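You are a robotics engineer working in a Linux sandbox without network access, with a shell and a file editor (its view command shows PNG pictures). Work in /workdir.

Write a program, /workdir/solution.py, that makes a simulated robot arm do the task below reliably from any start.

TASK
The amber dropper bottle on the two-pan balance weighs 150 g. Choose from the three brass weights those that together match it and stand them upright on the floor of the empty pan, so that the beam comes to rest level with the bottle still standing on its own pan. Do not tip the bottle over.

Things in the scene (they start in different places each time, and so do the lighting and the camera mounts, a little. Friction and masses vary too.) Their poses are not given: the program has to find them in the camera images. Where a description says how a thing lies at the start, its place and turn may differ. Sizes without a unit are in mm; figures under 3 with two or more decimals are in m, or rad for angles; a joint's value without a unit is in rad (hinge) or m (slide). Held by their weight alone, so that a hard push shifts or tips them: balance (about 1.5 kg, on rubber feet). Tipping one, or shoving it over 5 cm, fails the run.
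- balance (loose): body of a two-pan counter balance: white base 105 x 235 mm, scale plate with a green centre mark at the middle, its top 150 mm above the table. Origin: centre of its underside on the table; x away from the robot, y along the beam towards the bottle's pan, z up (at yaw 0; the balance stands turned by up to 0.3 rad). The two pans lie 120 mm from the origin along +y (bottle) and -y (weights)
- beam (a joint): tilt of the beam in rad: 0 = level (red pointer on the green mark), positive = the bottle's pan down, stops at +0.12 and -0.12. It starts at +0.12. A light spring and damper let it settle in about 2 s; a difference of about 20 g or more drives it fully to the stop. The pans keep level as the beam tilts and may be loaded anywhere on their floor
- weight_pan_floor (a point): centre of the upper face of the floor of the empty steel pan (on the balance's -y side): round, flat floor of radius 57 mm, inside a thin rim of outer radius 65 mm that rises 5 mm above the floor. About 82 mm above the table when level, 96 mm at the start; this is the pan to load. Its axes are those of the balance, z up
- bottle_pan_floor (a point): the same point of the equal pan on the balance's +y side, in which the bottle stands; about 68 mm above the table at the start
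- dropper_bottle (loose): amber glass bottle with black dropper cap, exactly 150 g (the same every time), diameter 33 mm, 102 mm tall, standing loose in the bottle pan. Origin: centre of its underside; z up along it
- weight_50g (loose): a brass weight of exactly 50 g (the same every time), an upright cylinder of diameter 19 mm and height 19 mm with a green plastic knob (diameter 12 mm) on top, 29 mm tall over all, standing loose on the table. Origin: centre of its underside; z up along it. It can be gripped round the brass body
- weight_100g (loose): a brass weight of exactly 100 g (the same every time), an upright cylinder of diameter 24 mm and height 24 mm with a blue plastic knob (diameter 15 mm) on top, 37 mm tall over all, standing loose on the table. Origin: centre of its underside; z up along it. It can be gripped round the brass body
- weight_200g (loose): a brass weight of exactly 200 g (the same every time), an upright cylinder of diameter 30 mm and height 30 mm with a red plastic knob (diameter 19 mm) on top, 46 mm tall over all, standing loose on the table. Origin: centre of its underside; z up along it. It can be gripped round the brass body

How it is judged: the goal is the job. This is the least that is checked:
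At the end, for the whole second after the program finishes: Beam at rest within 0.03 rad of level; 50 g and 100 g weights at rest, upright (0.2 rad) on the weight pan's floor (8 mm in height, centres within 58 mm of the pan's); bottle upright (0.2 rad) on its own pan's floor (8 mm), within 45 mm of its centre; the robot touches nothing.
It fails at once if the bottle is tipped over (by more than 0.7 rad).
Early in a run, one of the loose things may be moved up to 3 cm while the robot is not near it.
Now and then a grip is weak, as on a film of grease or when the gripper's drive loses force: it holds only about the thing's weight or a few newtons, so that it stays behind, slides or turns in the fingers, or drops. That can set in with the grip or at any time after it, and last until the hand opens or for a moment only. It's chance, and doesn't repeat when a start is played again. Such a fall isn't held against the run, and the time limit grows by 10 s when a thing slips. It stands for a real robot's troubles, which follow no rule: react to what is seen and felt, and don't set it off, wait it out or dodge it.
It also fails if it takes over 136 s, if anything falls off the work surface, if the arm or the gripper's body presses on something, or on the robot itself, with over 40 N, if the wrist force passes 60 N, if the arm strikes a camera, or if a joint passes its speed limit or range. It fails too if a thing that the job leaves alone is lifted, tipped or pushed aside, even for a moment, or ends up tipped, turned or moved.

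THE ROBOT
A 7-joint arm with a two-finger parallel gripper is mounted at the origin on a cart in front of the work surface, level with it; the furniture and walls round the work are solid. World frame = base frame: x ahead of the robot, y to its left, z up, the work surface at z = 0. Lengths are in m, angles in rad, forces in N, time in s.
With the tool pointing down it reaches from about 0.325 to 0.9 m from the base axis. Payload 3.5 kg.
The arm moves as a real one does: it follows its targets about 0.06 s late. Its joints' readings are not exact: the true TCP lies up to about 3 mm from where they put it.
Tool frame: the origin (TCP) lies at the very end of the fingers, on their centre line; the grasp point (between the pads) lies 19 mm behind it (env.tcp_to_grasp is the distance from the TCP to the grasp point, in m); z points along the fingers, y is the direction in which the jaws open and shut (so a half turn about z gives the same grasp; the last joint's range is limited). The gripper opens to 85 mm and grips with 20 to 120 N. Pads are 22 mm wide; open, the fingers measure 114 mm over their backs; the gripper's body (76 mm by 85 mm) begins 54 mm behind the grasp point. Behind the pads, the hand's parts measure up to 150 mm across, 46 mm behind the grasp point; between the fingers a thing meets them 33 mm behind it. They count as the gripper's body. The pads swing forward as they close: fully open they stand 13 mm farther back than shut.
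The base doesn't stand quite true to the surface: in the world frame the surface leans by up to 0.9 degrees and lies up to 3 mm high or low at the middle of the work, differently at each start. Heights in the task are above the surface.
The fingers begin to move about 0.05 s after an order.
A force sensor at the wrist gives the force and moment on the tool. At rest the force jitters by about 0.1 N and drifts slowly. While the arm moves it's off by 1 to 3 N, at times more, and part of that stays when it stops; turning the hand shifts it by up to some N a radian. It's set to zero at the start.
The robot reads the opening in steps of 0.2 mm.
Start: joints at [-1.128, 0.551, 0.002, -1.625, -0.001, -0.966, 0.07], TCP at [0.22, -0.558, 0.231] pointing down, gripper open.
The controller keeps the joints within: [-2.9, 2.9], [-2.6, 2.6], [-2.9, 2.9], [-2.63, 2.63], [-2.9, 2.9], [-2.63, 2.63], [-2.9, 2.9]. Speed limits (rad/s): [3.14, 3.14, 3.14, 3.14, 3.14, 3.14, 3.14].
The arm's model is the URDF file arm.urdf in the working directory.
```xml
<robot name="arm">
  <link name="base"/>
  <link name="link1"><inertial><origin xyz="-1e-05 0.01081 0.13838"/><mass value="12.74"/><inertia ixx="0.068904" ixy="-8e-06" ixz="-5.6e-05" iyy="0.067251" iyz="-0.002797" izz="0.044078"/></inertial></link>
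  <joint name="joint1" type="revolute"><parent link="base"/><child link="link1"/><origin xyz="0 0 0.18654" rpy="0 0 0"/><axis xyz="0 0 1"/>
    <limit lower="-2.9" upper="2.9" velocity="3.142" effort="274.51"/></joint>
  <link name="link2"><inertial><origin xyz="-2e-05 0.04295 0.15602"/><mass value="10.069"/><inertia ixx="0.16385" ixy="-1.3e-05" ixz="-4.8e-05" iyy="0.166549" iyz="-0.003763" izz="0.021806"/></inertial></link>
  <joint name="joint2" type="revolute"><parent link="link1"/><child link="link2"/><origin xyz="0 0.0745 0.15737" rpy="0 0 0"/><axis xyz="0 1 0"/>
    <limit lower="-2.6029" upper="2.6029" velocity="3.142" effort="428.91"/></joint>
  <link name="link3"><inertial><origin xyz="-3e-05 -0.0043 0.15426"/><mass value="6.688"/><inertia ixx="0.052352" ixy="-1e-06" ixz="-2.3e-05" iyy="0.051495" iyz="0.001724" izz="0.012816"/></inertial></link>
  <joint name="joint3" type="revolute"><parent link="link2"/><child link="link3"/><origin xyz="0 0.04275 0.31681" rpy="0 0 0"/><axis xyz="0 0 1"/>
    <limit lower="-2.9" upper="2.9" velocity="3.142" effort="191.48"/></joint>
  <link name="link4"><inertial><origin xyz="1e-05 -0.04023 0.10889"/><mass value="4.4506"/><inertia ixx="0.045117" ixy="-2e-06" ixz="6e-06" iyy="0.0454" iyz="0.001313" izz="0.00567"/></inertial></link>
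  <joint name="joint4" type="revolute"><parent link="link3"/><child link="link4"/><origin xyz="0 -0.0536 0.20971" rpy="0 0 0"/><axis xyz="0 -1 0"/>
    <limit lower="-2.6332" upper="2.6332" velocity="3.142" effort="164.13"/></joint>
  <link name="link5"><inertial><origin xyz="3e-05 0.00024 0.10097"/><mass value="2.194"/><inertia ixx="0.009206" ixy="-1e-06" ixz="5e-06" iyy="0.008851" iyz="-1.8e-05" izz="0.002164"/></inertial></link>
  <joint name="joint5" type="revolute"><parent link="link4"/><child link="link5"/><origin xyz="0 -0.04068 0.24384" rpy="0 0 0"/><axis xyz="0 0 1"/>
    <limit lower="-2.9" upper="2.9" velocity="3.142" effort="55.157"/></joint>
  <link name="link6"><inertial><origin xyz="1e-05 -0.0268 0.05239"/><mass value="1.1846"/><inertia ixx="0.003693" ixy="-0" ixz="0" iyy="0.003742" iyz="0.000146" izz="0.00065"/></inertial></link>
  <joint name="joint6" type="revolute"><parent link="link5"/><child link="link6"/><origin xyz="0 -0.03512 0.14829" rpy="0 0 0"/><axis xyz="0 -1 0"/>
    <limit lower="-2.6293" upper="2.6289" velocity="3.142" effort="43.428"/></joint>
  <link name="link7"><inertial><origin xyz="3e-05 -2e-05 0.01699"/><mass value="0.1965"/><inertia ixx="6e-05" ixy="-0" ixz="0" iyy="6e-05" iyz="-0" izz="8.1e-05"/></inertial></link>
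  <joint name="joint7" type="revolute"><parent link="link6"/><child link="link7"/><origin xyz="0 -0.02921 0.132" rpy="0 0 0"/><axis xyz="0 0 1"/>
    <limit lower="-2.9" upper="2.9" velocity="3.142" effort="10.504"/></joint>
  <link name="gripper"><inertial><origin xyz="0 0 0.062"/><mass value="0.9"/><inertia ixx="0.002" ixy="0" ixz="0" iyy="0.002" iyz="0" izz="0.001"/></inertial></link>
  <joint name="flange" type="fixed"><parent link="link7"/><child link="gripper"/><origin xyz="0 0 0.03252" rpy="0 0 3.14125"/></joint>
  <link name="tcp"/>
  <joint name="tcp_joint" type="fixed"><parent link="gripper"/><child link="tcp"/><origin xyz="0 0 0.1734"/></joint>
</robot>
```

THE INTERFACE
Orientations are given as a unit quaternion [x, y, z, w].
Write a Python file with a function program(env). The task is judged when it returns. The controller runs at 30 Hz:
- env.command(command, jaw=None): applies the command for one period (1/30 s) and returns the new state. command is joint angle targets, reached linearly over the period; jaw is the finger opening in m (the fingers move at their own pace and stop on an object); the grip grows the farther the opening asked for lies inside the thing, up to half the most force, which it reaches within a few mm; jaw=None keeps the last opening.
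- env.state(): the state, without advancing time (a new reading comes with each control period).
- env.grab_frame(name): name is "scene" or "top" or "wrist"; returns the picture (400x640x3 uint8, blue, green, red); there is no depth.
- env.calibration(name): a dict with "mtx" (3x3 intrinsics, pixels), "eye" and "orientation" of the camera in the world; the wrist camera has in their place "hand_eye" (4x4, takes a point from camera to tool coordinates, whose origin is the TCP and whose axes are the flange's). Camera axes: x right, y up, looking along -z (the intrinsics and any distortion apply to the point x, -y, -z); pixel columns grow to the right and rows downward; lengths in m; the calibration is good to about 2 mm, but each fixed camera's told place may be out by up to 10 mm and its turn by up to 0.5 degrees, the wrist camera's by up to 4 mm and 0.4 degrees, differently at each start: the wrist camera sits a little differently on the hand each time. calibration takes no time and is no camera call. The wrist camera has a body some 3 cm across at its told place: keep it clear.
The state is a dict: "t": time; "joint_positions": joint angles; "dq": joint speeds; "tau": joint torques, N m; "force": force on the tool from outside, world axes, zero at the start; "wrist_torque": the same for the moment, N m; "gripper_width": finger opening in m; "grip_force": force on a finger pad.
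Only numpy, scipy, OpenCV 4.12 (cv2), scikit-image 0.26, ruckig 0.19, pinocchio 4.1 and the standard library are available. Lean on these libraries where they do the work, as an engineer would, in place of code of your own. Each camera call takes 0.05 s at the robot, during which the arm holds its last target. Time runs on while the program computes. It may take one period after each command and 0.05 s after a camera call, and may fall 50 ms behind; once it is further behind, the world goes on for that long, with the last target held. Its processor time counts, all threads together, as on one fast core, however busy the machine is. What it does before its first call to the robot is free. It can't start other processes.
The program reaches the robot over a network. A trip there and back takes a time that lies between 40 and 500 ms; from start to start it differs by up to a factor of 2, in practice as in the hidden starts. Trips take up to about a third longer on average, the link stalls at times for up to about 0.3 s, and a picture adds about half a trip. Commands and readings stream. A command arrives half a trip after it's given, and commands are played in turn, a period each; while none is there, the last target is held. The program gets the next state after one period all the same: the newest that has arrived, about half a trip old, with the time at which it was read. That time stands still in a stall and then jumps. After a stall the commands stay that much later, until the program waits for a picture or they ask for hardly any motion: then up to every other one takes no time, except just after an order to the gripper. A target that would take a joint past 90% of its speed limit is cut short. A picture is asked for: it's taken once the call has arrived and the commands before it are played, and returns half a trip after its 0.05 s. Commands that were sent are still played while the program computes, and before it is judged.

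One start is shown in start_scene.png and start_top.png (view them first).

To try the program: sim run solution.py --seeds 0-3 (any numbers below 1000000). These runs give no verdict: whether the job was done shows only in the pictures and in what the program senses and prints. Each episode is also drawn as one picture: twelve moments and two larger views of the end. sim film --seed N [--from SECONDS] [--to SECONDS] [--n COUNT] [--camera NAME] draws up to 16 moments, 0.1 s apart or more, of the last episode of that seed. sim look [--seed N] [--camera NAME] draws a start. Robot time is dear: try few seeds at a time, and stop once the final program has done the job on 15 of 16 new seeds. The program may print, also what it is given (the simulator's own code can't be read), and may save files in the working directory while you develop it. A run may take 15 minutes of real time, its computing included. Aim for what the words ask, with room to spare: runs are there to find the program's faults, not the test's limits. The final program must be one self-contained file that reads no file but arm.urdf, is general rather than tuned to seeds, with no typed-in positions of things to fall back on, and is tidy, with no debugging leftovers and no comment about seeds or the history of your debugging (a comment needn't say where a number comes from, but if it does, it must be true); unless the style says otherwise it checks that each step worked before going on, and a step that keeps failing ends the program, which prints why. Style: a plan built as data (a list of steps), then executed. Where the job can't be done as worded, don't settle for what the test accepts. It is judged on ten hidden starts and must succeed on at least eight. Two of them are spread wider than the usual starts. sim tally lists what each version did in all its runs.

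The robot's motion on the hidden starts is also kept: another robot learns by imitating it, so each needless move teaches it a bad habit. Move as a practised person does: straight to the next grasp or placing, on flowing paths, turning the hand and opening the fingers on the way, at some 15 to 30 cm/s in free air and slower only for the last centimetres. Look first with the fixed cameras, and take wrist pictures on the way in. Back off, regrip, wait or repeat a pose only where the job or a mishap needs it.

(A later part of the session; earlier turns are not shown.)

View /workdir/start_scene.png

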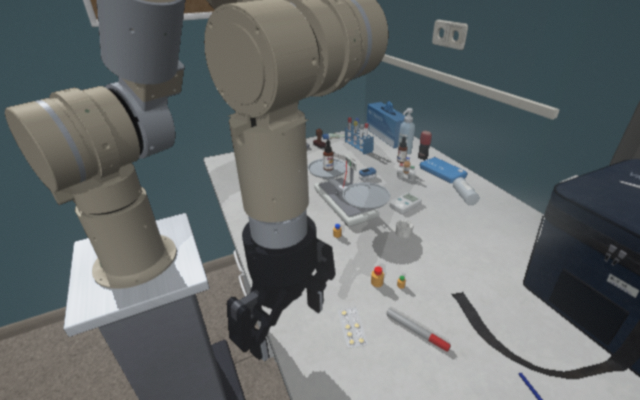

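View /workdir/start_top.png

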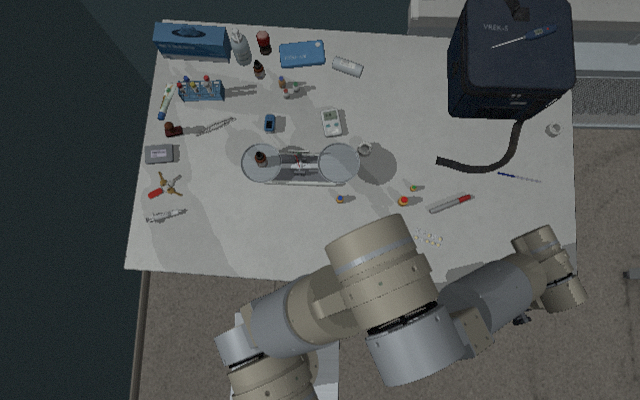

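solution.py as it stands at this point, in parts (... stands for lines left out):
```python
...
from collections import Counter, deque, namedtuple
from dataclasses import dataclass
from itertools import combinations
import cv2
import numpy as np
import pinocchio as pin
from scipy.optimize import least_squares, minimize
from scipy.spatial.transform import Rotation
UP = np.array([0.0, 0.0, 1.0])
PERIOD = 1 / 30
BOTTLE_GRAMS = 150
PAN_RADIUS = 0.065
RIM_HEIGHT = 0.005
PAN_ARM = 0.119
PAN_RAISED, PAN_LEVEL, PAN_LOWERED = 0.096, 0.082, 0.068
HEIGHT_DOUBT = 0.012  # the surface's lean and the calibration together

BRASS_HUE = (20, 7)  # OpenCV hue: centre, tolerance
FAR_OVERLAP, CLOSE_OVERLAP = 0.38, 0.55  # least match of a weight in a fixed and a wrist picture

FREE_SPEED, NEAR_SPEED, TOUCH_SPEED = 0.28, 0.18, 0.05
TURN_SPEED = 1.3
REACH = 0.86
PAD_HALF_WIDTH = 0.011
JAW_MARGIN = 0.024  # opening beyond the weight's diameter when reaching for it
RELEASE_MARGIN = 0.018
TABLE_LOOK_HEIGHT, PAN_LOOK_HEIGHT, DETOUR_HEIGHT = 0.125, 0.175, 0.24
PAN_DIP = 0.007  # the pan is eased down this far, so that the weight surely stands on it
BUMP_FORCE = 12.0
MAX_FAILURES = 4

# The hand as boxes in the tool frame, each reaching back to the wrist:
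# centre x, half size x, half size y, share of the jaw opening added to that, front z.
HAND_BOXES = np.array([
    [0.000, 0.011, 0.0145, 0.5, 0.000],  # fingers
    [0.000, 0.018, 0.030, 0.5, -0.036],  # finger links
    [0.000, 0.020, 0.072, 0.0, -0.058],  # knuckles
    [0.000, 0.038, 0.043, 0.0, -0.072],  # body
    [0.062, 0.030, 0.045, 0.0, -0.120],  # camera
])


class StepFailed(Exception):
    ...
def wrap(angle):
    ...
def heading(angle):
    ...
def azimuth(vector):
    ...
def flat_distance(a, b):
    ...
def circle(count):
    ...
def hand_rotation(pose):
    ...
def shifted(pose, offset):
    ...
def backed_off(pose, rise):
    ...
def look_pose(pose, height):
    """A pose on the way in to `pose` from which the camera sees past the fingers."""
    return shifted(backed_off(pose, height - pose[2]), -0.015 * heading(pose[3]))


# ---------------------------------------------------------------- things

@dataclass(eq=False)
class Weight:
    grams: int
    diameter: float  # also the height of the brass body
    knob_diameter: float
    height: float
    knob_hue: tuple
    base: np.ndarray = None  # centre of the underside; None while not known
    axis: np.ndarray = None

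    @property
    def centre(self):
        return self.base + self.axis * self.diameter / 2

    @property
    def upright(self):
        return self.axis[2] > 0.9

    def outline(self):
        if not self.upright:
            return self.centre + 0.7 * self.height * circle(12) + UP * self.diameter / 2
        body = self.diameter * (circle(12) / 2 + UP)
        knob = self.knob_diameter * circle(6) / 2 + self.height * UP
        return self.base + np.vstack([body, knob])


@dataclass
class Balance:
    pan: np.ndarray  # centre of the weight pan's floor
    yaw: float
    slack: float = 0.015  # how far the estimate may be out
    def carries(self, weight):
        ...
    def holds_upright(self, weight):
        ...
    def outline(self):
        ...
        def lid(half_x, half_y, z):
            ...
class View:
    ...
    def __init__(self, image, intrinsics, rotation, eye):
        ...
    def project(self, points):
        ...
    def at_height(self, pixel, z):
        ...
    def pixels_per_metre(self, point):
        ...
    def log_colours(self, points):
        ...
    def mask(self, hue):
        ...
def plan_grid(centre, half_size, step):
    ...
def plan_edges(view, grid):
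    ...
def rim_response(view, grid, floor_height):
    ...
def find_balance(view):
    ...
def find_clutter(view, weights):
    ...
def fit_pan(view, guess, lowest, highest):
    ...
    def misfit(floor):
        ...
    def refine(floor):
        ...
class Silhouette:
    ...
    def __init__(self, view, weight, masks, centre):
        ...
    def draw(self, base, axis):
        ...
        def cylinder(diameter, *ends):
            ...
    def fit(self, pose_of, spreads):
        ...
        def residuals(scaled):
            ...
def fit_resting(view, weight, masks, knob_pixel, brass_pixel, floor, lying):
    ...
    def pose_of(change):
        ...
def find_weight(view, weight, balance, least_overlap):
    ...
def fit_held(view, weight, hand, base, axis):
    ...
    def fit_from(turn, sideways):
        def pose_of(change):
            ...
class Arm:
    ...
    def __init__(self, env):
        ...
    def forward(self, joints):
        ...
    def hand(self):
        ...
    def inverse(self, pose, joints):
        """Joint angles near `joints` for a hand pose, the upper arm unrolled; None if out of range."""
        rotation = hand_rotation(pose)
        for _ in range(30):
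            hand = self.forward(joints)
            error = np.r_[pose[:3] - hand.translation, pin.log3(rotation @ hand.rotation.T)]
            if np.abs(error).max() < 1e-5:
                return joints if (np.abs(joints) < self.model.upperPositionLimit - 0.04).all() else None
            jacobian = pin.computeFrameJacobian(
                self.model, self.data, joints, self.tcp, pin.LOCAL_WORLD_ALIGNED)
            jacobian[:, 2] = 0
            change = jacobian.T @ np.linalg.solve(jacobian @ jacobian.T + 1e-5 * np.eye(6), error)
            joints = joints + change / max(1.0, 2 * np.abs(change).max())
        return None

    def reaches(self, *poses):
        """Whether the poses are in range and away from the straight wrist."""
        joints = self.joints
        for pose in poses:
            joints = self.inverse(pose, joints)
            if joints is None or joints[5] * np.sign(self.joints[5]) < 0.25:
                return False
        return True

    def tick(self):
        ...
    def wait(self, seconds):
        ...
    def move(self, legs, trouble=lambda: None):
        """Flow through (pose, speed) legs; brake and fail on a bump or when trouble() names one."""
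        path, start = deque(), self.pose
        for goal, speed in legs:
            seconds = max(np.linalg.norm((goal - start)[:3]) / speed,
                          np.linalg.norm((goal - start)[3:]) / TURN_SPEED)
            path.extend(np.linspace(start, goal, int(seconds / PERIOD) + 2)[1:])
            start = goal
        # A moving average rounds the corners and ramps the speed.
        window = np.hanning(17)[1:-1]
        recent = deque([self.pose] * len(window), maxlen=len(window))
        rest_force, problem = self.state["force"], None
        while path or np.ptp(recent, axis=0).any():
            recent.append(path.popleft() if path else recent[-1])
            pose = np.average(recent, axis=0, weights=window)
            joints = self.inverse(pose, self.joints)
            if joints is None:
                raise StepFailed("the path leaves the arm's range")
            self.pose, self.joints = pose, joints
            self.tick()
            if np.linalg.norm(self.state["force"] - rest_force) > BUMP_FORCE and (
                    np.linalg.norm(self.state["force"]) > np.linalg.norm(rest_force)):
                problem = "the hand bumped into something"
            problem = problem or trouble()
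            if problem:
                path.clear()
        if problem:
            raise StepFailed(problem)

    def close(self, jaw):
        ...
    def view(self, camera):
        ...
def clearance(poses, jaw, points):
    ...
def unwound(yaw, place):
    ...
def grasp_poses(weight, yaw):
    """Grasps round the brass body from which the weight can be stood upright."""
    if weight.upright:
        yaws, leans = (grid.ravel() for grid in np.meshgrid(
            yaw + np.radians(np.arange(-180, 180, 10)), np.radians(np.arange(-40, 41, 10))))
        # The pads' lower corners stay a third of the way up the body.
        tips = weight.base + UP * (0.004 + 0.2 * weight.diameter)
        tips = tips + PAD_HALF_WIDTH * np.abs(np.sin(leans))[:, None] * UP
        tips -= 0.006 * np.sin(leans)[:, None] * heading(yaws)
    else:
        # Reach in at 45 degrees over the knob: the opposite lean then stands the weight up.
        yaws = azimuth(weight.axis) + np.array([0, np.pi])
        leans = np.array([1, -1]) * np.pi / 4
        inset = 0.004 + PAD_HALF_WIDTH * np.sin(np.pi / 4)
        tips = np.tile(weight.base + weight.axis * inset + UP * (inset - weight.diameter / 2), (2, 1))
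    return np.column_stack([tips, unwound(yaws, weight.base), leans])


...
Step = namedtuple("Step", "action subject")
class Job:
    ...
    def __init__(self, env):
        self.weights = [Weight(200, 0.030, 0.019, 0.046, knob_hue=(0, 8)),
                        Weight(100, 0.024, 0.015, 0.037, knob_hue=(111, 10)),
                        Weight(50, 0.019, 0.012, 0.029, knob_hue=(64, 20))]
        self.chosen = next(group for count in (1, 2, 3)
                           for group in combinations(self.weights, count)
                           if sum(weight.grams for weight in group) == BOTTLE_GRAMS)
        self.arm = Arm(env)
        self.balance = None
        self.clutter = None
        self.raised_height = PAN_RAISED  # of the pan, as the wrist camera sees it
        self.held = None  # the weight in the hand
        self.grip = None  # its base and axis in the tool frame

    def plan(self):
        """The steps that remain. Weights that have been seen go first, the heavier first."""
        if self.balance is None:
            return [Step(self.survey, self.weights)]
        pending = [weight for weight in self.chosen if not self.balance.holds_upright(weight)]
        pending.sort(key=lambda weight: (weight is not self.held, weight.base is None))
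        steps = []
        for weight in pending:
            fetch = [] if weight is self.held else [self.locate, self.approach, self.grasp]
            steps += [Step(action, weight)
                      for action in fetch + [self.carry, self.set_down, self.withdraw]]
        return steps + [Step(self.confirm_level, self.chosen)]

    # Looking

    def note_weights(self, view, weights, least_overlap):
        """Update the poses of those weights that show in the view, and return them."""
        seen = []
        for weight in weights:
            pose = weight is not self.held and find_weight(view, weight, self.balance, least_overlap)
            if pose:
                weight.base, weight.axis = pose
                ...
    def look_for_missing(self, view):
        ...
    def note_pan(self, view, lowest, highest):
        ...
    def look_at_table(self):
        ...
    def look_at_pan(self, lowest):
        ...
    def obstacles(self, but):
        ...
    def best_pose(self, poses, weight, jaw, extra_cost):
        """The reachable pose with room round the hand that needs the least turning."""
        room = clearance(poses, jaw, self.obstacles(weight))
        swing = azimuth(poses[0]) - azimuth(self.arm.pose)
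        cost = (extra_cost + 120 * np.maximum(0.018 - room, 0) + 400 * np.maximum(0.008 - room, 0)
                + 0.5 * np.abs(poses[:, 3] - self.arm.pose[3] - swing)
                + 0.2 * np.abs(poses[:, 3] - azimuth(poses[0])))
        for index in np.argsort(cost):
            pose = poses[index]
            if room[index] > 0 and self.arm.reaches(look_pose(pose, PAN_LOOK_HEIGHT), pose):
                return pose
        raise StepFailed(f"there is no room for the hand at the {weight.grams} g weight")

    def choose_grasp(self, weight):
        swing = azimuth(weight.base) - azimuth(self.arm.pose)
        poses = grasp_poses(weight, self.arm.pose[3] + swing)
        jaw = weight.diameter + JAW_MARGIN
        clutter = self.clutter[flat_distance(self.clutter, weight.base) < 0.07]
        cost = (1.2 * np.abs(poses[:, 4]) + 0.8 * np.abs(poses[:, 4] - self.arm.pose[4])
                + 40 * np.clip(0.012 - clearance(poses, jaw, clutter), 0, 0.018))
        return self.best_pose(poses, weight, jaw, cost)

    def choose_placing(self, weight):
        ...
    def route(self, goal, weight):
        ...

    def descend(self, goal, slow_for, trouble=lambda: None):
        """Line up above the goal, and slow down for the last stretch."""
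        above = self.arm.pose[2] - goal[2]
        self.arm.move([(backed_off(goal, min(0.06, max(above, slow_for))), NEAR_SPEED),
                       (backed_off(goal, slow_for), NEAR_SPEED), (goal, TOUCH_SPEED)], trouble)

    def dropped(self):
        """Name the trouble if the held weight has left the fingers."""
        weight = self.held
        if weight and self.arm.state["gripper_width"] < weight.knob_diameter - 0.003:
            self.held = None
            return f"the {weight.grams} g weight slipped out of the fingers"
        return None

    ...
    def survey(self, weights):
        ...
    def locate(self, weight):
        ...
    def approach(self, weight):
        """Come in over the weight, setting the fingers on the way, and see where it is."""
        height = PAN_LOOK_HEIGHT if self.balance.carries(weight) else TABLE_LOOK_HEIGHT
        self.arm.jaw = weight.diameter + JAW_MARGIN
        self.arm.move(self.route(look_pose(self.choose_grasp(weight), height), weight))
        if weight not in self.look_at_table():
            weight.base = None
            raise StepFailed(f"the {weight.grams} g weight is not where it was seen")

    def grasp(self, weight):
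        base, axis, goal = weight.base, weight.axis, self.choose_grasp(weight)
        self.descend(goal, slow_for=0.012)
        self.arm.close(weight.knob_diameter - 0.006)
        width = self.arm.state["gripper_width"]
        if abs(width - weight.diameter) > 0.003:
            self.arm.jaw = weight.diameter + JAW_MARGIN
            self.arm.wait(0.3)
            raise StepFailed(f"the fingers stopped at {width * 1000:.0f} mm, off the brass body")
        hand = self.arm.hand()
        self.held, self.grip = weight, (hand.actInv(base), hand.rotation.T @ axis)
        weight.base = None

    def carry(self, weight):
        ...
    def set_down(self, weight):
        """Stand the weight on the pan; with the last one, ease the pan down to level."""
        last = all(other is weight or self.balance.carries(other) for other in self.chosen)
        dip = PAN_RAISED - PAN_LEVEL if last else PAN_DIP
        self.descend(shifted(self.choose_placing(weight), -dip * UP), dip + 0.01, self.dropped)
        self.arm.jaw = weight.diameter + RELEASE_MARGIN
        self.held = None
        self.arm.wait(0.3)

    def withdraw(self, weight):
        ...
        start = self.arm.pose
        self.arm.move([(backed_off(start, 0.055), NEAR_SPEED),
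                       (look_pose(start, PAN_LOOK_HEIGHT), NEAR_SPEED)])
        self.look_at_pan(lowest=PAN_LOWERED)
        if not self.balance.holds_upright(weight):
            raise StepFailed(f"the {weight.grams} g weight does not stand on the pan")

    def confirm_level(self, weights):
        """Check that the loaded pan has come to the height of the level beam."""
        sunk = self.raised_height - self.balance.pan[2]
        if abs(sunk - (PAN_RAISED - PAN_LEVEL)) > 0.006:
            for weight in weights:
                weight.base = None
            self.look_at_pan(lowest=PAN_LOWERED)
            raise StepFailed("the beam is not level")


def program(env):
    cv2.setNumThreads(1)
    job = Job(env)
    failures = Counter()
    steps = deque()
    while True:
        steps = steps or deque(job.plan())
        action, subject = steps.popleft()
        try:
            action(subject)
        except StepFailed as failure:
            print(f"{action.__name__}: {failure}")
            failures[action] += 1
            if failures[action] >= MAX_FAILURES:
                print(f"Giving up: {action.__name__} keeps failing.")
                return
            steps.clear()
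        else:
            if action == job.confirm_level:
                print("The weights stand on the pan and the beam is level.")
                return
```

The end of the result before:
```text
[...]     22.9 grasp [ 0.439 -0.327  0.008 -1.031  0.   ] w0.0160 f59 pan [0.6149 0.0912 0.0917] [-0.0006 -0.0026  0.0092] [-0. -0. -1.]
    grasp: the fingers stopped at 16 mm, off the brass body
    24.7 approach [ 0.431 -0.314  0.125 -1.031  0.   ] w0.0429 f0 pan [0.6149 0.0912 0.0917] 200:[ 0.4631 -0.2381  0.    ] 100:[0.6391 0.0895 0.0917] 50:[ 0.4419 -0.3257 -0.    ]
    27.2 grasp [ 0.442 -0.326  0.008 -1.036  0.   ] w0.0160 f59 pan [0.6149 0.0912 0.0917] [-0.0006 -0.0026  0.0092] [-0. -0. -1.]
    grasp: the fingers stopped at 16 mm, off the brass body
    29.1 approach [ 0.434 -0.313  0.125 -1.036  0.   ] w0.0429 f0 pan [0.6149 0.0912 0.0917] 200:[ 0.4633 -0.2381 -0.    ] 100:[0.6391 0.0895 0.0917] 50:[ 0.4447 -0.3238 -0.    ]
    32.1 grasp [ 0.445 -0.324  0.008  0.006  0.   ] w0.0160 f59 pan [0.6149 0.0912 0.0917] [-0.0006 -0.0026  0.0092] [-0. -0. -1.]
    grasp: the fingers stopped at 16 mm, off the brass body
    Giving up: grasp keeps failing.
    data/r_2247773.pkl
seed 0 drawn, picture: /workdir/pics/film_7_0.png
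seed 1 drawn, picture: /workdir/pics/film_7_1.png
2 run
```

```bash
cd /workdir; cat > mont.py <<'E'
import cv2,numpy as np,pickle,sys
I=[]
for f in sys.argv[1:]:
    f,_,k=f.partition(':'); J=[r[1] for r in pickle.load(open(f'data/r_{f}.pkl','rb'))[0] if r[0]=='wrist']
    I+=[J[int(i)] for i in k.split(',')] if k else J
I+=[0*I[0]]*(-len(I)%3)
cv2.imwrite('m.png',np.vstack([np.hstack(I[i:i+3]) for i in range(0,len(I),3)]))
E
python3 mont.py 2121319:0,1,3 2247773:0,1,2,3,4,6
python3 -c "
import pickle,core,numpy as np
np.set_printoptions(precision=2,suppress=True)
r,l=pickle.load(open('data/r_2247773.pkl','rb'))
for q,j,s in l:
    if 5<s['t']<7: print('%.2f %.4f %.4f %.3f %.4f %.1f'%(s['t'],core.fk(q).translation[2],core.fk(s['joint_positions']).translation[2],j,s['gripper_width'],s['grip_force']),s['force'])
r,l=pickle.load(open('data/r_2121319.pkl','rb'))
for q,j,s in l[::12]+l[-4:]: print(s['t'],q)
"
```

View /workdir/m.png

View /workdir/pics/film_7_0.png

```text
5.01 0.0153 0.0932 0.048 0.0481 0.0 [-0.2   0.53  0.61]
5.04 0.0137 0.0874 0.048 0.0481 0.0 [-0.28  0.79  0.15]
5.08 0.0125 0.0818 0.048 0.0481 0.0 [-0.1   1.07 -0.31]
5.10 0.0114 0.0776 0.048 0.0481 0.0 [ 0.63  1.19 -0.53]
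5.13 0.0106 0.0723 0.048 0.0481 0.0 [1.44 0.69 0.12]
5.17 0.0099 0.0658 0.048 0.0481 0.0 [ 0.53 -0.23  0.15]
5.21 0.0094 0.0607 0.048 0.0481 0.0 [ 1.    0.77 -0.31]
5.23 0.0091 0.0569 0.048 0.0481 0.0 [ 1.23  1.86 -0.58]
5.25 0.0089 0.0543 0.048 0.0481 0.0 [ 0.59  1.26 -1.7 ]
5.28 0.0088 0.0493 0.048 0.0481 0.0 [-0.04  0.01 -0.85]
5.33 0.0088 0.0420 0.048 0.0481 0.0 [-0.07  0.25 -0.3 ]
5.37 0.0088 0.0373 0.048 0.0481 0.0 [ 0.63  0.2  -0.42]
5.40 0.0088 0.0327 0.009 0.0481 0.0 [ 0.18  0.04 -1.07]
5.43 0.0088 0.0284 0.009 0.0481 0.0 [ 0.88  0.57 -1.41]
5.47 0.0088 0.0246 0.009 0.0481 0.0 [ 0.18  0.72 -0.56]
5.50 0.0088 0.0213 0.009 0.0481 0.0 [ 0.27  0.16 -0.52]
5.53 0.0088 0.0185 0.009 0.0481 0.0 [ 0.83  0.69 -0.16]
5.57 0.0088 0.0163 0.009 0.0481 0.0 [1.76 1.22 0.03]
5.60 0.0088 0.0146 0.009 0.0481 0.0 [ 0.42  1.25 -0.69]
5.64 0.0088 0.0130 0.009 0.0481 0.0 [ 0.92  0.89 -0.63]
5.67 0.0088 0.0121 0.009 0.0481 0.0 [ 0.65  0.87 -0.35]
5.70 0.0088 0.0115 0.009 0.0481 0.0 [ 0.32  0.58 -0.51]
5.73 0.0088 0.0108 0.009 0.0481 0.0 [ 0.35  1.08 -0.2 ]
5.78 0.0088 0.0101 0.009 0.0481 0.0 [ 0.68  0.84 -0.32]
5.82 0.0088 0.0098 0.009 0.0481 0.0 [ 0.37  0.69 -0.31]
5.84 0.0088 0.0096 0.009 0.0481 0.0 [ 0.75  0.51 -0.13]
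5.88 0.0088 0.0094 0.009 0.0481 0.0 [ 0.28  0.46 -0.16]
5.91 0.0088 0.0094 0.009 0.0481 0.0 [ 0.34  0.76 -0.22]
5.94 0.0088 0.0094 0.009 0.0481 0.0 [0.32 0.76 0.08]
5.97 0.0088 0.0094 0.009 0.0481 0.0 [0.31 0.75 0.01]
6.01 0.0088 0.0094 0.009 0.0455 0.0 [ 0.44  0.73 -0.19]
6.04 0.0088 0.0094 0.009 0.0410 0.0 [ 0.5   0.52 -0.1 ]
6.07 0.0088 0.0094 0.009 0.0372 0.0 [ 0.43  0.6  -0.07]
6.09 0.0088 0.0093 0.009 0.0335 0.0 [ 0.45  0.77 -0.19]
6.12 0.0088 0.0093 0.009 0.0286 0.0 [ 0.57  0.77 -0.15]
6.16 0.0088 0.0092 0.009 0.0234 4.3 [1.48 2.44 3.03]
6.19 0.0088 0.0096 0.009 0.0213 58.8 [ 1.86  0.84 -0.44]
6.22 0.0088 0.0097 0.009 0.0213 58.7 [-0.27  1.32  0.48]
6.25 0.0088 0.0095 0.009 0.0213 59.4 [-0.19  1.69  6.37]
6.28 0.0088 0.0095 0.009 0.0213 59.3 [1.14 1.26 3.97]
6.35 0.0090 0.0095 0.009 0.0213 59.4 [0.48 1.03 4.86]
6.38 0.0093 0.0095 0.009 0.0213 59.3 [0.47 1.18 4.63]
6.42 0.0101 0.0095 0.009 0.0213 59.4 [0.42 1.29 6.11]
6.44 0.0113 0.0095 0.009 0.0213 59.4 [0.57 1.43 5.61]
6.47 0.0132 0.0095 0.009 0.0213 59.4 [0.6  1.41 6.23]
6.51 0.0158 0.0095 0.009 0.0213 59.4 [0.59 1.29 6.22]
6.52 0.0191 0.0095 0.009 0.0213 59.4 [0.27 1.23 6.11]
6.53 0.0232 0.0095 0.009 0.0213 59.4 [0.58 1.12 5.99]
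6.56 0.0279 0.0095 0.009 0.0213 59.4 [0.57 1.14 6.2 ]
6.59 0.0331 0.0095 0.009 0.0213 59.4 [0.48 1.36 6.07]
6.67 0.0386 0.0095 0.009 0.0213 59.4 [0.5 1.3 6. ]
6.69 0.0444 0.0095 0.009 0.0213 59.4 [0.46 1.51 6.34]
6.72 0.0502 0.0095 0.009 0.0213 59.4 [0.46 1.2  6.4 ]
6.78 0.0560 0.0095 0.009 0.0213 59.4 [0.51 1.36 6.2 ]
6.81 0.0615 0.0095 0.009 0.0213 59.4 [0.54 1.56 6.07]
6.83 0.0668 0.0095 0.009 0.0213 59.4 [0.41 1.28 6.1 ]
6.87 0.0717 0.0095 0.009 0.0213 59.4 [0.43 1.35 6.08]
6.90 0.0763 0.0095 0.009 0.0213 59.4 [0.33 1.37 6.14]
6.93 0.0805 0.0095 0.009 0.0213 59.4 [0.31 1.49 6.01]
6.97 0.0843 0.0095 0.009 0.0213 59.4 [0.7  1.   4.95]
0.8167 [-1.13  0.55  0.   -1.63 -0.   -0.97  0.07]
1.25 [-1.08  0.5   0.   -1.75  0.01 -0.81 -0.09]
1.6583 [-1.03  0.44  0.   -1.96  0.24 -0.54 -0.71]
2.0583 [-1.07  0.48  0.   -2.    0.72 -0.56 -1.66]
2.4417 [-1.08  0.62  0.   -1.94  0.89 -0.8  -2.26]
2.8083 [-1.04  0.72  0.   -1.84  0.86 -0.97 -2.44]
4.1 [-1.02  0.73  0.   -1.88  0.92 -0.92 -2.46]
4.5 [-0.96  0.8   0.   -1.97  1.16 -0.77 -2.59]
4.9 [-0.9   0.89  0.   -1.96  1.29 -0.73 -2.68]
5.275 [-0.89  0.91  0.   -1.95  1.32 -0.72 -2.7 ]
5.7 [-0.89  0.91  0.   -1.95  1.32 -0.72 -2.7 ]
6.1083 [-0.89  0.91  0.   -1.95  1.32 -0.72 -2.7 ]
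6.5 [-0.91  0.87  0.   -1.96  1.26 -0.74 -2.66]
6.9 [-0.98  0.75  0.   -1.99  1.12 -0.79 -2.55]
7.3 [-0.92  0.55  0.   -2.2   1.37 -0.68 -2.51]
7.7083 [-0.83  0.44  0.   -2.3   1.55 -0.59 -2.49]
9.05 [-0.78  0.48  0.   -2.33  1.81 -0.55 -2.64]
9.45 [-0.73  0.62  0.   -2.31  2.05 -0.58 -2.85]
9.8583 [-0.75  0.58  0.   -2.32  2.   -0.57 -2.81]
10.25 [-0.81  0.43  0.   -2.37  1.76 -0.55 -2.59]
11.5917 [-0.8   0.44  0.   -2.35  1.74 -0.55 -2.58]
11.9833 [-0.75  0.58  0.   -2.3   1.9  -0.57 -2.75]
12.3917 [-0.72  0.64  0.   -2.28  1.99 -0.58 -2.82]
12.7917 [-0.72  0.65  0.   -2.27  2.01 -0.58 -2.84]
13.1917 [-0.72  0.65  0.   -2.28  2.   -0.58 -2.83]
13.5833 [-0.77  0.51  0.   -2.31  1.8  -0.56 -2.65]
13.9917 [-0.83  0.43  0.   -2.35  1.66 -0.57 -2.55]
15.325 [-0.78  0.4   0.   -2.36  1.73 -0.48 -2.49]
15.6 [-0.57  0.33  0.   -2.34  1.69 -0.17 -2.  ]
15.625 [-0.52  0.33  0.   -2.33  1.56 -0.12 -1.78]
15.6583 [-0.44  0.33  0.   -2.32  1.3  -0.07 -1.42]
15.7083 [-0.32  0.33  0.   -2.36  0.74  0.01 -0.73]
```

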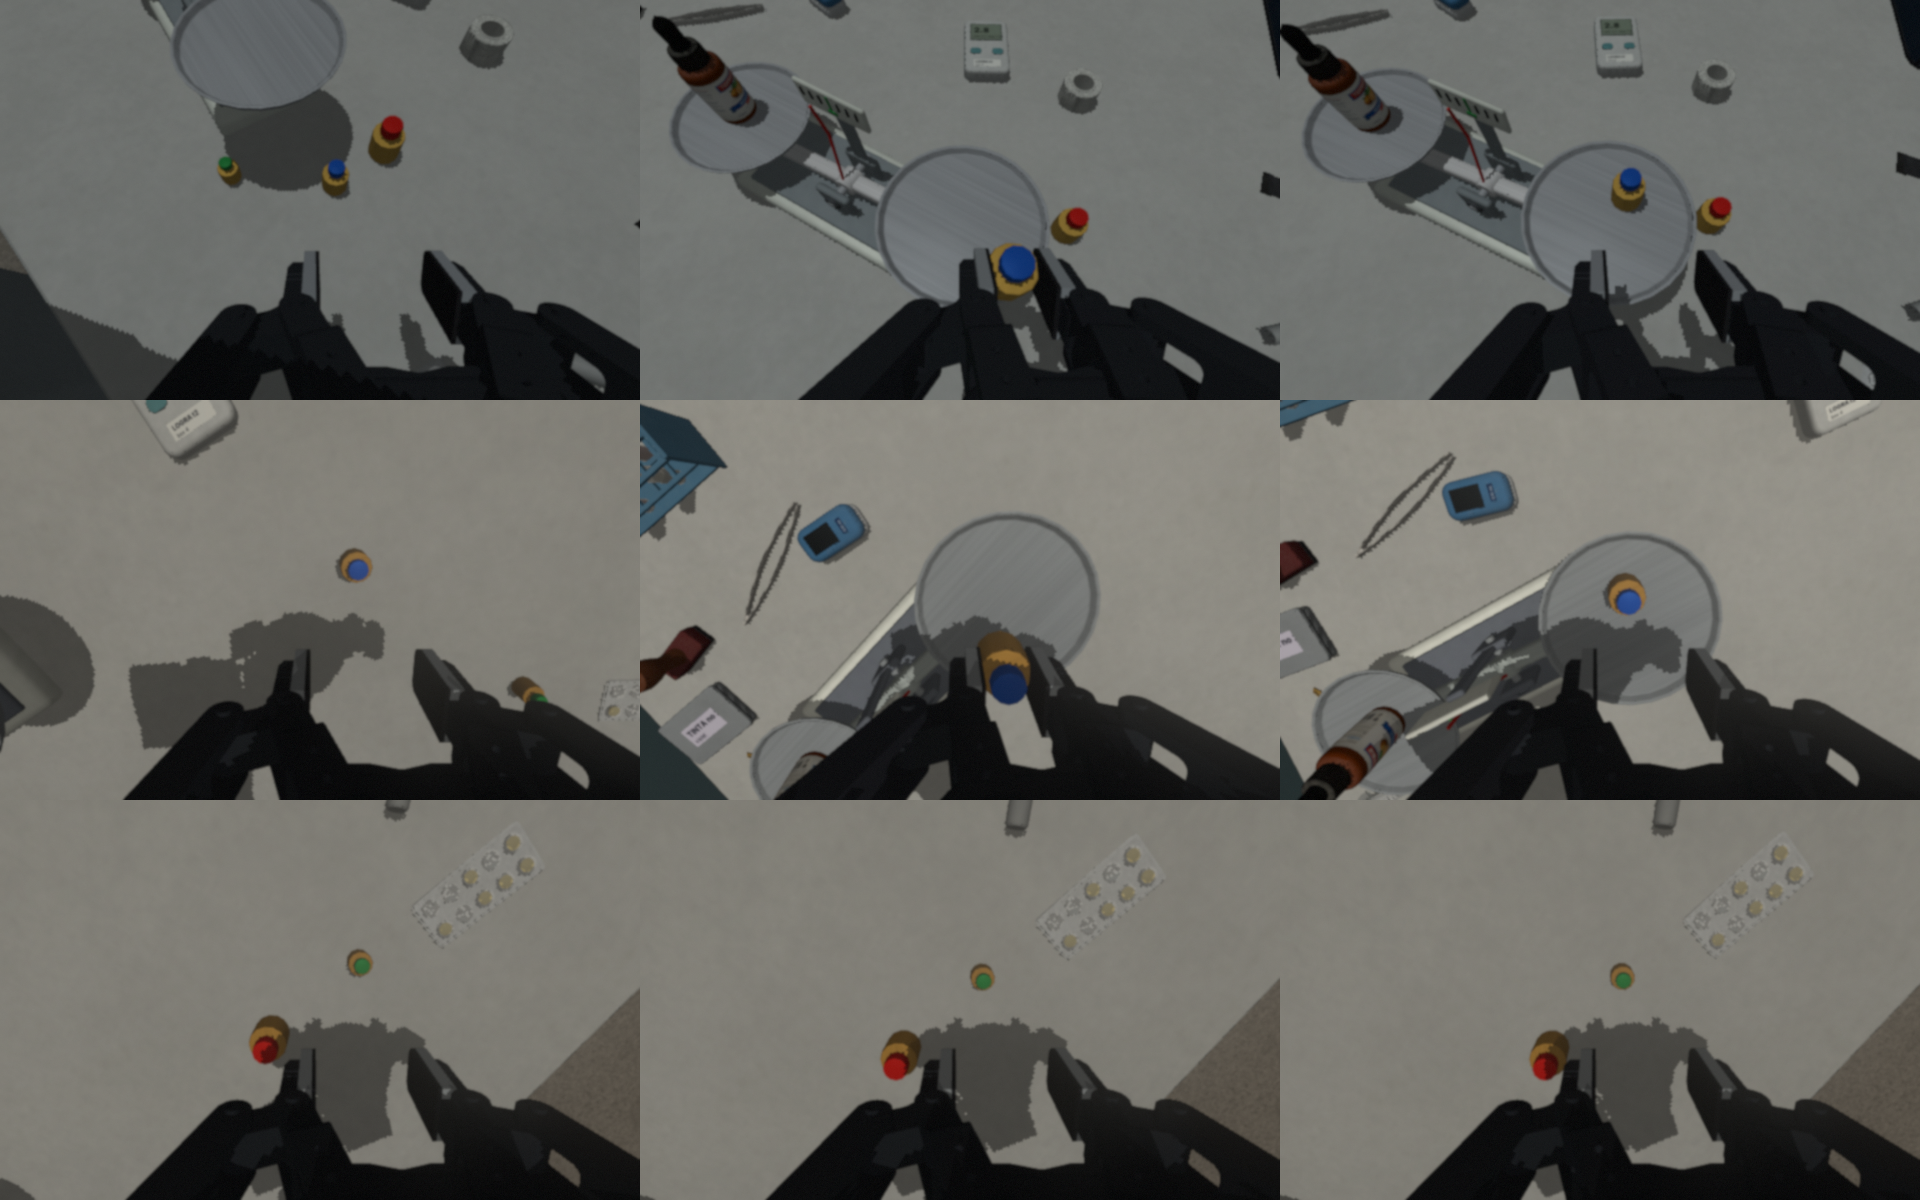

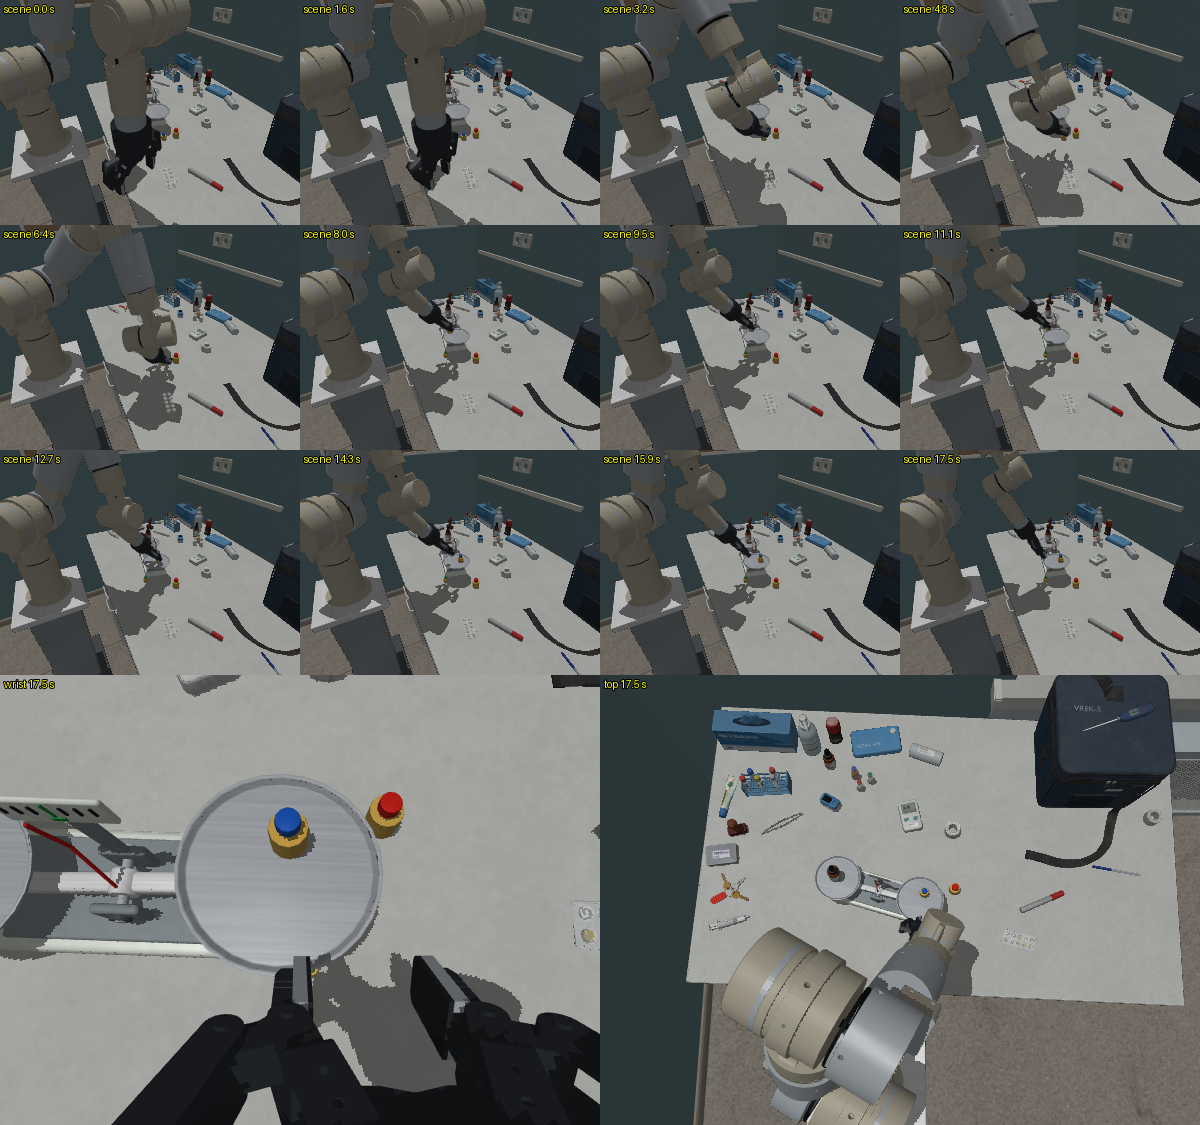

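```bash
cd /workdir; cat > ed.py <<'E'
s=open('solution.py').read()
def rep(a,b):
    global s
    assert s.count(a)==1,a
    s=s.replace(a,b)
def between(a,b,new):
    global s
    i=s.index(a);j=s.index(b,i);s=s[:i]+new+s[j:]
def save(): open('solution.py','w').write(s)
E
grep -c PAD_GIVE solution.py; python3 - <<'E'
from ed import *
rep("TURN_SPEED = 1.3\n","TURN_SPEED, JOINT_SPEED = 1.3, 1.8\n")
rep("PAD_HALF_WIDTH = 0.011\n","PAD_HALF_WIDTH = 0.011\nPAD_GIVE = 0.003  # a firm grip reads this much less than the thing's width\n")
rep("BUMP_FORCE = 12.0\n","SETTLING_TIME = 2.0\nBUMP_FORCE = 15.0\n")
rep("""    [0.000, 0.018, 0.030, 0.5, -0.036],  # finger links
    [0.000, 0.020, 0.072, 0.0, -0.058],  # knuckles""","""    [0.000, 0.020, 0.033, 0.5, -0.045],  # finger links
    [0.000, 0.020, 0.070, 0.0, -0.070],  # knuckles""")
rep("slack: float = 0.015","slack: float = 0.006")
rep("the upper arm unrolled; None if out of range.\"\"\"","or None if out of range.\n\n        The forearm is kept from rolling: the elbow swivels instead, so the wrist never flips.\n        \"\"\"")
rep("jacobian[:, 2] = 0","jacobian[:, 4] = 0")
between("    def reaches(","    def tick(",'''    def trace(self, poses, joints):
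        """Joint angles through a row of poses, or None if one is out of range."""
        trace = []
        for pose in poses:
            joints = self.inverse(pose, joints)
            if joints is None:
                return None
            trace.append(joints)
        return trace

''')
between("        path, start = deque(), self.pose","        # A moving average",'''        path, start, joints = deque(), self.pose, self.joints
        for goal, speed in legs:
            trace = self.trace(np.linspace(start, goal, 13), joints)
            if trace is None:
                raise StepFailed("the path leaves the arm's range")
            seconds = max(np.linalg.norm((goal - start)[:3]) / speed,
                          np.linalg.norm((goal - start)[3:]) / TURN_SPEED,
                          12 * np.abs(np.diff(trace, axis=0)).max() / JOINT_SPEED)
            path.extend(np.linspace(start, goal, int(seconds / PERIOD) + 2)[1:])
            start, joints = goal, trace[-1]
''')
rep("np.arange(-40, 41, 10)","np.arange(-45, 46, 7.5)")
rep("120 * np.maximum(0.018 - room, 0) + 400 * np.maximum(0.008 - room, 0)","80 * np.maximum(0.014 - room, 0) + 400 * np.maximum(0.007 - room, 0)")
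between("        for index in np.argsort(cost):","        raise StepFailed(f\"there is no room",'''        for index in np.argsort(cost):
            pose = poses[index]
            way_in = [*np.linspace(self.arm.pose, look_pose(pose, pose[2] + 0.1), 4), pose]
            if room[index] > 0 and self.arm.trace(way_in, self.arm.joints):
                return pose
''')
rep("def choose_grasp(self, weight):","def choose_grasp(self, weight, clutter=np.empty((0, 3))):")
rep("clutter = self.clutter[flat_distance(self.clutter, weight.base) < 0.07]","clutter = clutter[flat_distance(clutter, weight.base) < 0.07]")
rep("look_pose(self.choose_grasp(weight), height), weight))","goal, weight))")
rep("        self.arm.jaw = weight.diameter + JAW_MARGIN\n        self.arm.move(self.route(","        goal = look_pose(self.choose_grasp(weight, self.clutter), height)\n        self.arm.jaw = weight.diameter + JAW_MARGIN\n        self.arm.move(self.route(")
rep("""weight.knob_diameter - 0.003:
            self.held = None
""","""weight.knob_diameter - 1.5 * PAD_GIVE:
            self.let_go()
""")
rep("    def dropped(self):","""    def let_go(self):
        self.arm.jaw = self.held.diameter + RELEASE_MARGIN
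        self.held, self.released_at = None, self.arm.state["t"]

    def dropped(self):""")
rep("""        self.arm.jaw = weight.diameter + RELEASE_MARGIN
        self.held = None
        self.arm.wait(0.3)""","""        self.let_go()
        self.arm.wait(0.2)""")
rep("        self.grip = None  #","        self.released_at = 0.0\n        self.grip = None  #")
rep("        self.held = None  # the weight in the hand\n        self.released_at = 0.0\n","        self.released_at = 0.0\n        self.held = None  # the weight in the hand\n")
rep("weight.knob_diameter - 0.006","weight.knob_diameter - 2 * PAD_GIVE")
rep("if abs(width - weight.diameter) > 0.003:","if abs(width - weight.diameter) > 2 * PAD_GIVE:")
between("    def plan(self):","    # Looking",'''    def plan(self):
        """The steps that remain, as far as the next weight that has to be searched for."""
        if self.balance is None:
            return [Step(self.survey, self.weights)]
        pending = [weight for weight in self.chosen if not self.balance.holds_upright(weight)]
        pending.sort(key=lambda weight: (weight is not self.held, weight.base is None))
        steps = []
        for weight in pending:
            if weight is not self.held:
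                if weight.base is None:
                    return steps + [Step(self.locate, weight)]
                steps += [Step(self.approach, weight), Step(self.grasp, weight)]
            steps += [Step(self.carry, weight), Step(self.set_down, weight),
                      Step(self.withdraw, weight)]
        return steps + [Step(self.confirm_level, self.chosen)]

''')
between("    def confirm_level(","def program(",'''    def confirm_level(self, weights):
        """Let the beam settle; see that the loaded pan rests at the level beam's height."""
        pan = self.balance.pan
        if flat_distance(self.arm.pose, pan) > 0.13 or self.arm.pose[2] < PAN_LOOK_HEIGHT - 0.01:
            self.arm.move(self.route(look_pose(np.r_[pan, azimuth(pan), 0], PAN_LOOK_HEIGHT), None))
        self.arm.wait(self.released_at + SETTLING_TIME - self.arm.state["t"])
        for weight in weights:
            weight.base = None
        self.look_at_pan(lowest=PAN_LOWERED)
        if not all(self.balance.holds_upright(weight) for weight in weights):
            raise StepFailed("not all the weights stand on the pan")
        sunk = self.raised_height - self.balance.pan[2]
        if abs(sunk - (PAN_RAISED - PAN_LEVEL)) > 0.006:
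            raise StepFailed(f"the beam is not level: the pan has sunk by {sunk * 1000:.0f} mm")


''')
save()
E
cat > off.py <<'E'
import solution as S, numpy as np, time
from solution import *
class Env:
    def __init__(s): s.q=np.array([-1.128,0.551,0.002,-1.625,-0.001,-0.966,0.07]);s.t=0;s.w=.085;s.Q=[s.q];s.d=0
    def state(s): return dict(t=s.t,joint_positions=s.q,gripper_width=s.w,force=np.zeros(3))
    def command(s,q,j): s.q=q;s.t+=1/30;s.w=max(j,s.d);s.Q.append(q);return s.state()
rng=np.random.default_rng(0);np.set_printoptions(precision=2,suppress=True,linewidth=200)
bad=0;N=150
for k in range(N):
    e=Env();j=Job(e);b=j.balance=Balance(np.r_[rng.uniform(.4,.68),rng.uniform(-.2,.05),.096],rng.uniform(-.35,.35),0.);j.clutter=np.empty((0,3));P=[]
    for w in j.weights:
        while 1:
            p=np.r_[rng.uniform(.35,.67),rng.uniform(-.43,-.1),0];l=Rotation.from_euler('z',-b.yaw).apply(p-b.pan)
            if flat_distance(p,b.pan)>.062 and not(abs(l[0])<.07 and l[1]>-.02) and all(flat_distance(p,o)>.055 for o in P):break
        P.append(p);w.base=p;w.axis=UP
    ly=k>=110
    if ly: w.axis=heading(rng.uniform(-3.14,3.14)); w.base=w.base+UP*w.diameter/2
    j.look_at_table=lambda:j.weights
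    out=[]
    try:
        for w in j.chosen:
            d=flat_distance(w.base,b.pan);st='appr';j.approach(w);e.d=w.diameter-.003;ob=j.obstacles(w);j.grasp(w);p=j.arm.pose
            out.append('d%.0f yaw%.2f lean%.2f room%.0f'%(d*1e3,p[3]-azimuth(p),p[4],1e3*clearance(p[None],w.diameter+JAW_MARGIN,ob)[0]))
            st='carry';j.arm.move(j.route(look_pose(j.choose_placing(w),PAN_LOOK_HEIGHT),w));j.set_down(w);h=j.arm.hand();w.base=np.r_[h.act(j.grip[0])[:2],.096];w.axis=h.rotation@j.grip[1];assert w.axis[2]>.999
            p=j.arm.pose;out.append('-> %.2f'%(p[3]-azimuth(p)));j.arm.move([(look_pose(p,PAN_LOOK_HEIGHT),.2)])
    except StepFailed as f: out.append(f'FAIL {st} {f} d={d:.3f} {w.base} {b.pan}');bad+=1
    Q=np.array(e.Q)
    if k<8 or 'FAIL' in out[-1] or e.t>19 or abs(np.diff(Q,axis=0)).max()*30>2: print(k,'%.1fs'%e.t,'v%.1f'%(abs(np.diff(Q,axis=0)).max(initial=0)*30),'q1',Q[:,0].min().round(1),Q[:,0].max().round(1),'q2min',Q[:,1].min().round(2),*out)
print(bad)
E
OMP_NUM_THREADS=1 python3 off.py
```

```text
0
0 15.0s v0.9 q1 -1.1 -0.2 q2min 0.55 d116 yaw0.00 lean0.26 room15 -> 0.00 d118 yaw-0.51 lean0.26 room16 -> -0.51
1 15.3s v0.5 q1 -1.1 0.1 q2min 0.55 d384 yaw0.00 lean0.00 room25 -> -0.53 d258 yaw-0.56 lean0.00 room81 -> -0.04
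2 15.1s v0.8 q1 -1.1 -0.1 q2min 0.42 d151 yaw0.00 lean0.00 room24 -> -0.36 d211 yaw-0.38 lean0.00 room106 -> 0.15
3 14.3s v1.2 q1 -1.1 0.0 q2min 0.54 d306 yaw0.00 lean0.00 room84 -> 0.00 d133 yaw0.72 lean0.00 room16 -> 0.56
4 14.7s v0.6 q1 -1.1 -0.1 q2min 0.53 d278 yaw0.00 lean0.00 room13 -> 0.00 d246 yaw0.00 lean0.00 room91 -> 0.54
5 14.9s v0.6 q1 -1.1 -0.2 q2min 0.55 d238 yaw0.00 lean0.00 room24 -> 0.00 d233 yaw0.00 lean0.00 room57 -> 0.18
6 15.3s v0.5 q1 -1.1 0.1 q2min 0.46 d415 yaw0.00 lean0.00 room53 -> -0.36 d331 yaw-0.38 lean0.00 room76 -> 0.15
7 14.3s v0.9 q1 -1.1 -0.2 q2min 0.3 d103 yaw0.41 lean-0.39 room10 -> 0.44 d160 yaw0.48 lean0.00 room20 -> 0.85
113 7.4s v0.6 q1 -1.1 -0.3 q2min 0.44 d246 yaw0.00 lean0.00 room40 -> 0.00 FAIL appr there is no room for the hand at the 50 g weight d=0.215 [ 0.38 -0.37  0.01] [ 0.43 -0.16  0.1 ]
115 7.4s v0.6 q1 -1.1 0.0 q2min 0.44 d249 yaw0.00 lean0.00 room27 -> 0.18 FAIL appr there is no room for the hand at the 50 g weight d=0.163 [ 0.38 -0.14  0.01] [ 0.5  -0.03  0.1 ]
117 7.1s v0.5 q1 -1.1 -0.3 q2min 0.53 d253 yaw0.00 lean0.00 room64 -> -0.18 FAIL appr there is no room for the hand at the 50 g weight d=0.139 [ 0.38 -0.22  0.01] [ 0.51 -0.17  0.1 ]
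119 7.8s v0.5 q1 -1.1 0.1 q2min 0.53 d451 yaw0.00 lean0.00 room114 -> 0.00 FAIL appr there is no room for the hand at the 50 g weight d=0.232 [ 0.56 -0.18  0.01] [0.66 0.03 0.1 ]
120 8.0s v1.0 q1 -1.1 -0.1 q2min 0.48 d120 yaw-1.07 lean0.00 room15 -> -0.03 FAIL appr there is no room for the hand at the 50 g weight d=0.349 [ 0.65 -0.41  0.01] [ 0.48 -0.11  0.1 ]
121 11.1s v1.3 q1 -1.1 0.0 q2min 0.43 d253 yaw-0.36 lean0.00 room16 -> -0.19 d312 yaw-0.09 lean0.79 room97 FAIL carry the path leaves the arm's range d=0.312 None [ 0.46 -0.02  0.1 ]
122 7.6s v0.6 q1 -1.1 -0.1 q2min 0.49 d212 yaw0.00 lean0.00 room62 -> 0.00 FAIL appr there is no room for the hand at the 50 g weight d=0.099 [ 0.63 -0.21  0.01] [ 0.59 -0.12  0.1 ]
123 10.6s v1.2 q1 -1.2 -0.1 q2min 0.37 d325 yaw0.00 lean0.00 room66 -> -0.18 d148 yaw-0.97 lean0.79 room72 FAIL carry the path leaves the arm's range d=0.148 None [ 0.41 -0.08  0.1 ]
127 7.5s v1.4 q1 -1.5 -0.7 q2min 0.31 d94 yaw1.15 lean-0.39 room18 -> 0.48 FAIL appr there is no room for the hand at the 50 g weight d=0.105 [ 0.6  -0.2   0.01] [ 0.5 -0.2  0.1]
128 7.7s v0.7 q1 -1.1 0.0 q2min 0.4 d243 yaw-0.54 lean0.00 room16 -> -0.56 FAIL appr there is no room for the hand at the 50 g weight d=0.277 [ 0.35 -0.23  0.01] [ 0.55 -0.04  0.1 ]
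129 7.8s v0.6 q1 -1.1 -0.0 q2min 0.4 d343 yaw0.00 lean0.00 room23 -> 0.00 FAIL appr there is no room for the hand at the 50 g weight d=0.346 [ 0.65 -0.32  0.01] [ 0.43 -0.05  0.1 ]
130 11.7s v1.0 q1 -1.4 0.2 q2min 0.4 d406 yaw0.00 lean0.00 room90 -> -0.18 d509 yaw-1.69 lean0.79 room143 FAIL carry the path leaves the arm's range d=0.509 None [0.43 0.05 0.1 ]
132 7.8s v0.6 q1 -1.1 -0.2 q2min 0.55 d223 yaw0.00 lean0.00 room51 -> -0.36 FAIL appr there is no room for the hand at the 50 g weight d=0.125 [ 0.56 -0.24  0.01] [ 0.53 -0.12  0.1 ]
136 7.6s v0.5 q1 -1.1 -0.2 q2min 0.55 d184 yaw0.00 lean0.00 room49 -> 0.00 FAIL appr there is no room for the hand at the 50 g weight d=0.163 [ 0.39 -0.11  0.01] [ 0.55 -0.17  0.1 ]
138 7.7s v0.7 q1 -1.1 -0.1 q2min 0.49 d158 yaw0.00 lean0.00 room28 -> 0.00 FAIL appr there is no room for the hand at the 50 g weight d=0.147 [ 0.66 -0.28  0.01] [ 0.65 -0.14  0.1 ]
141 8.3s v0.7 q1 -1.1 0.1 q2min 0.41 d442 yaw0.00 lean0.00 room54 -> 0.00 FAIL appr there is no room for the hand at the 50 g weight d=0.315 [ 0.65 -0.22  0.01] [0.44 0.02 0.1 ]
142 7.9s v1.0 q1 -1.1 -0.2 q2min 0.55 d87 yaw0.00 lean0.39 room13 -> 0.00 FAIL appr there is no room for the hand at the 50 g weight d=0.114 [ 0.46 -0.12  0.01] [ 0.56 -0.16  0.1 ]
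143 12.3s v1.3 q1 -1.6 0.0 q2min 0.51 d108 yaw0.33 lean0.39 room13 -> 0.33 d120 yaw-1.23 lean0.79 room18 FAIL carry the path leaves the arm's range d=0.120 None [ 0.49 -0.19  0.1 ]
146 8.1s v0.5 q1 -1.1 0.1 q2min 0.55 d406 yaw0.00 lean0.00 room67 -> -0.36 FAIL appr there is no room for the hand at the 50 g weight d=0.271 [ 0.47 -0.21  0.01] [0.58 0.04 0.1 ]
147 7.5s v0.9 q1 -1.1 -0.2 q2min 0.54 d145 yaw0.54 lean0.00 room21 -> 0.01 FAIL appr there is no room for the hand at the 50 g weight d=0.298 [ 0.37 -0.32  0.01] [ 0.63 -0.18  0.1 ]
148 7.8s v0.7 q1 -1.1 -0.2 q2min 0.55 d182 yaw0.00 lean0.00 room50 -> 0.00 FAIL appr there is no room for the hand at the 50 g weight d=0.078 [ 0.65 -0.18  0.01] [ 0.57 -0.18  0.1 ]
21
```

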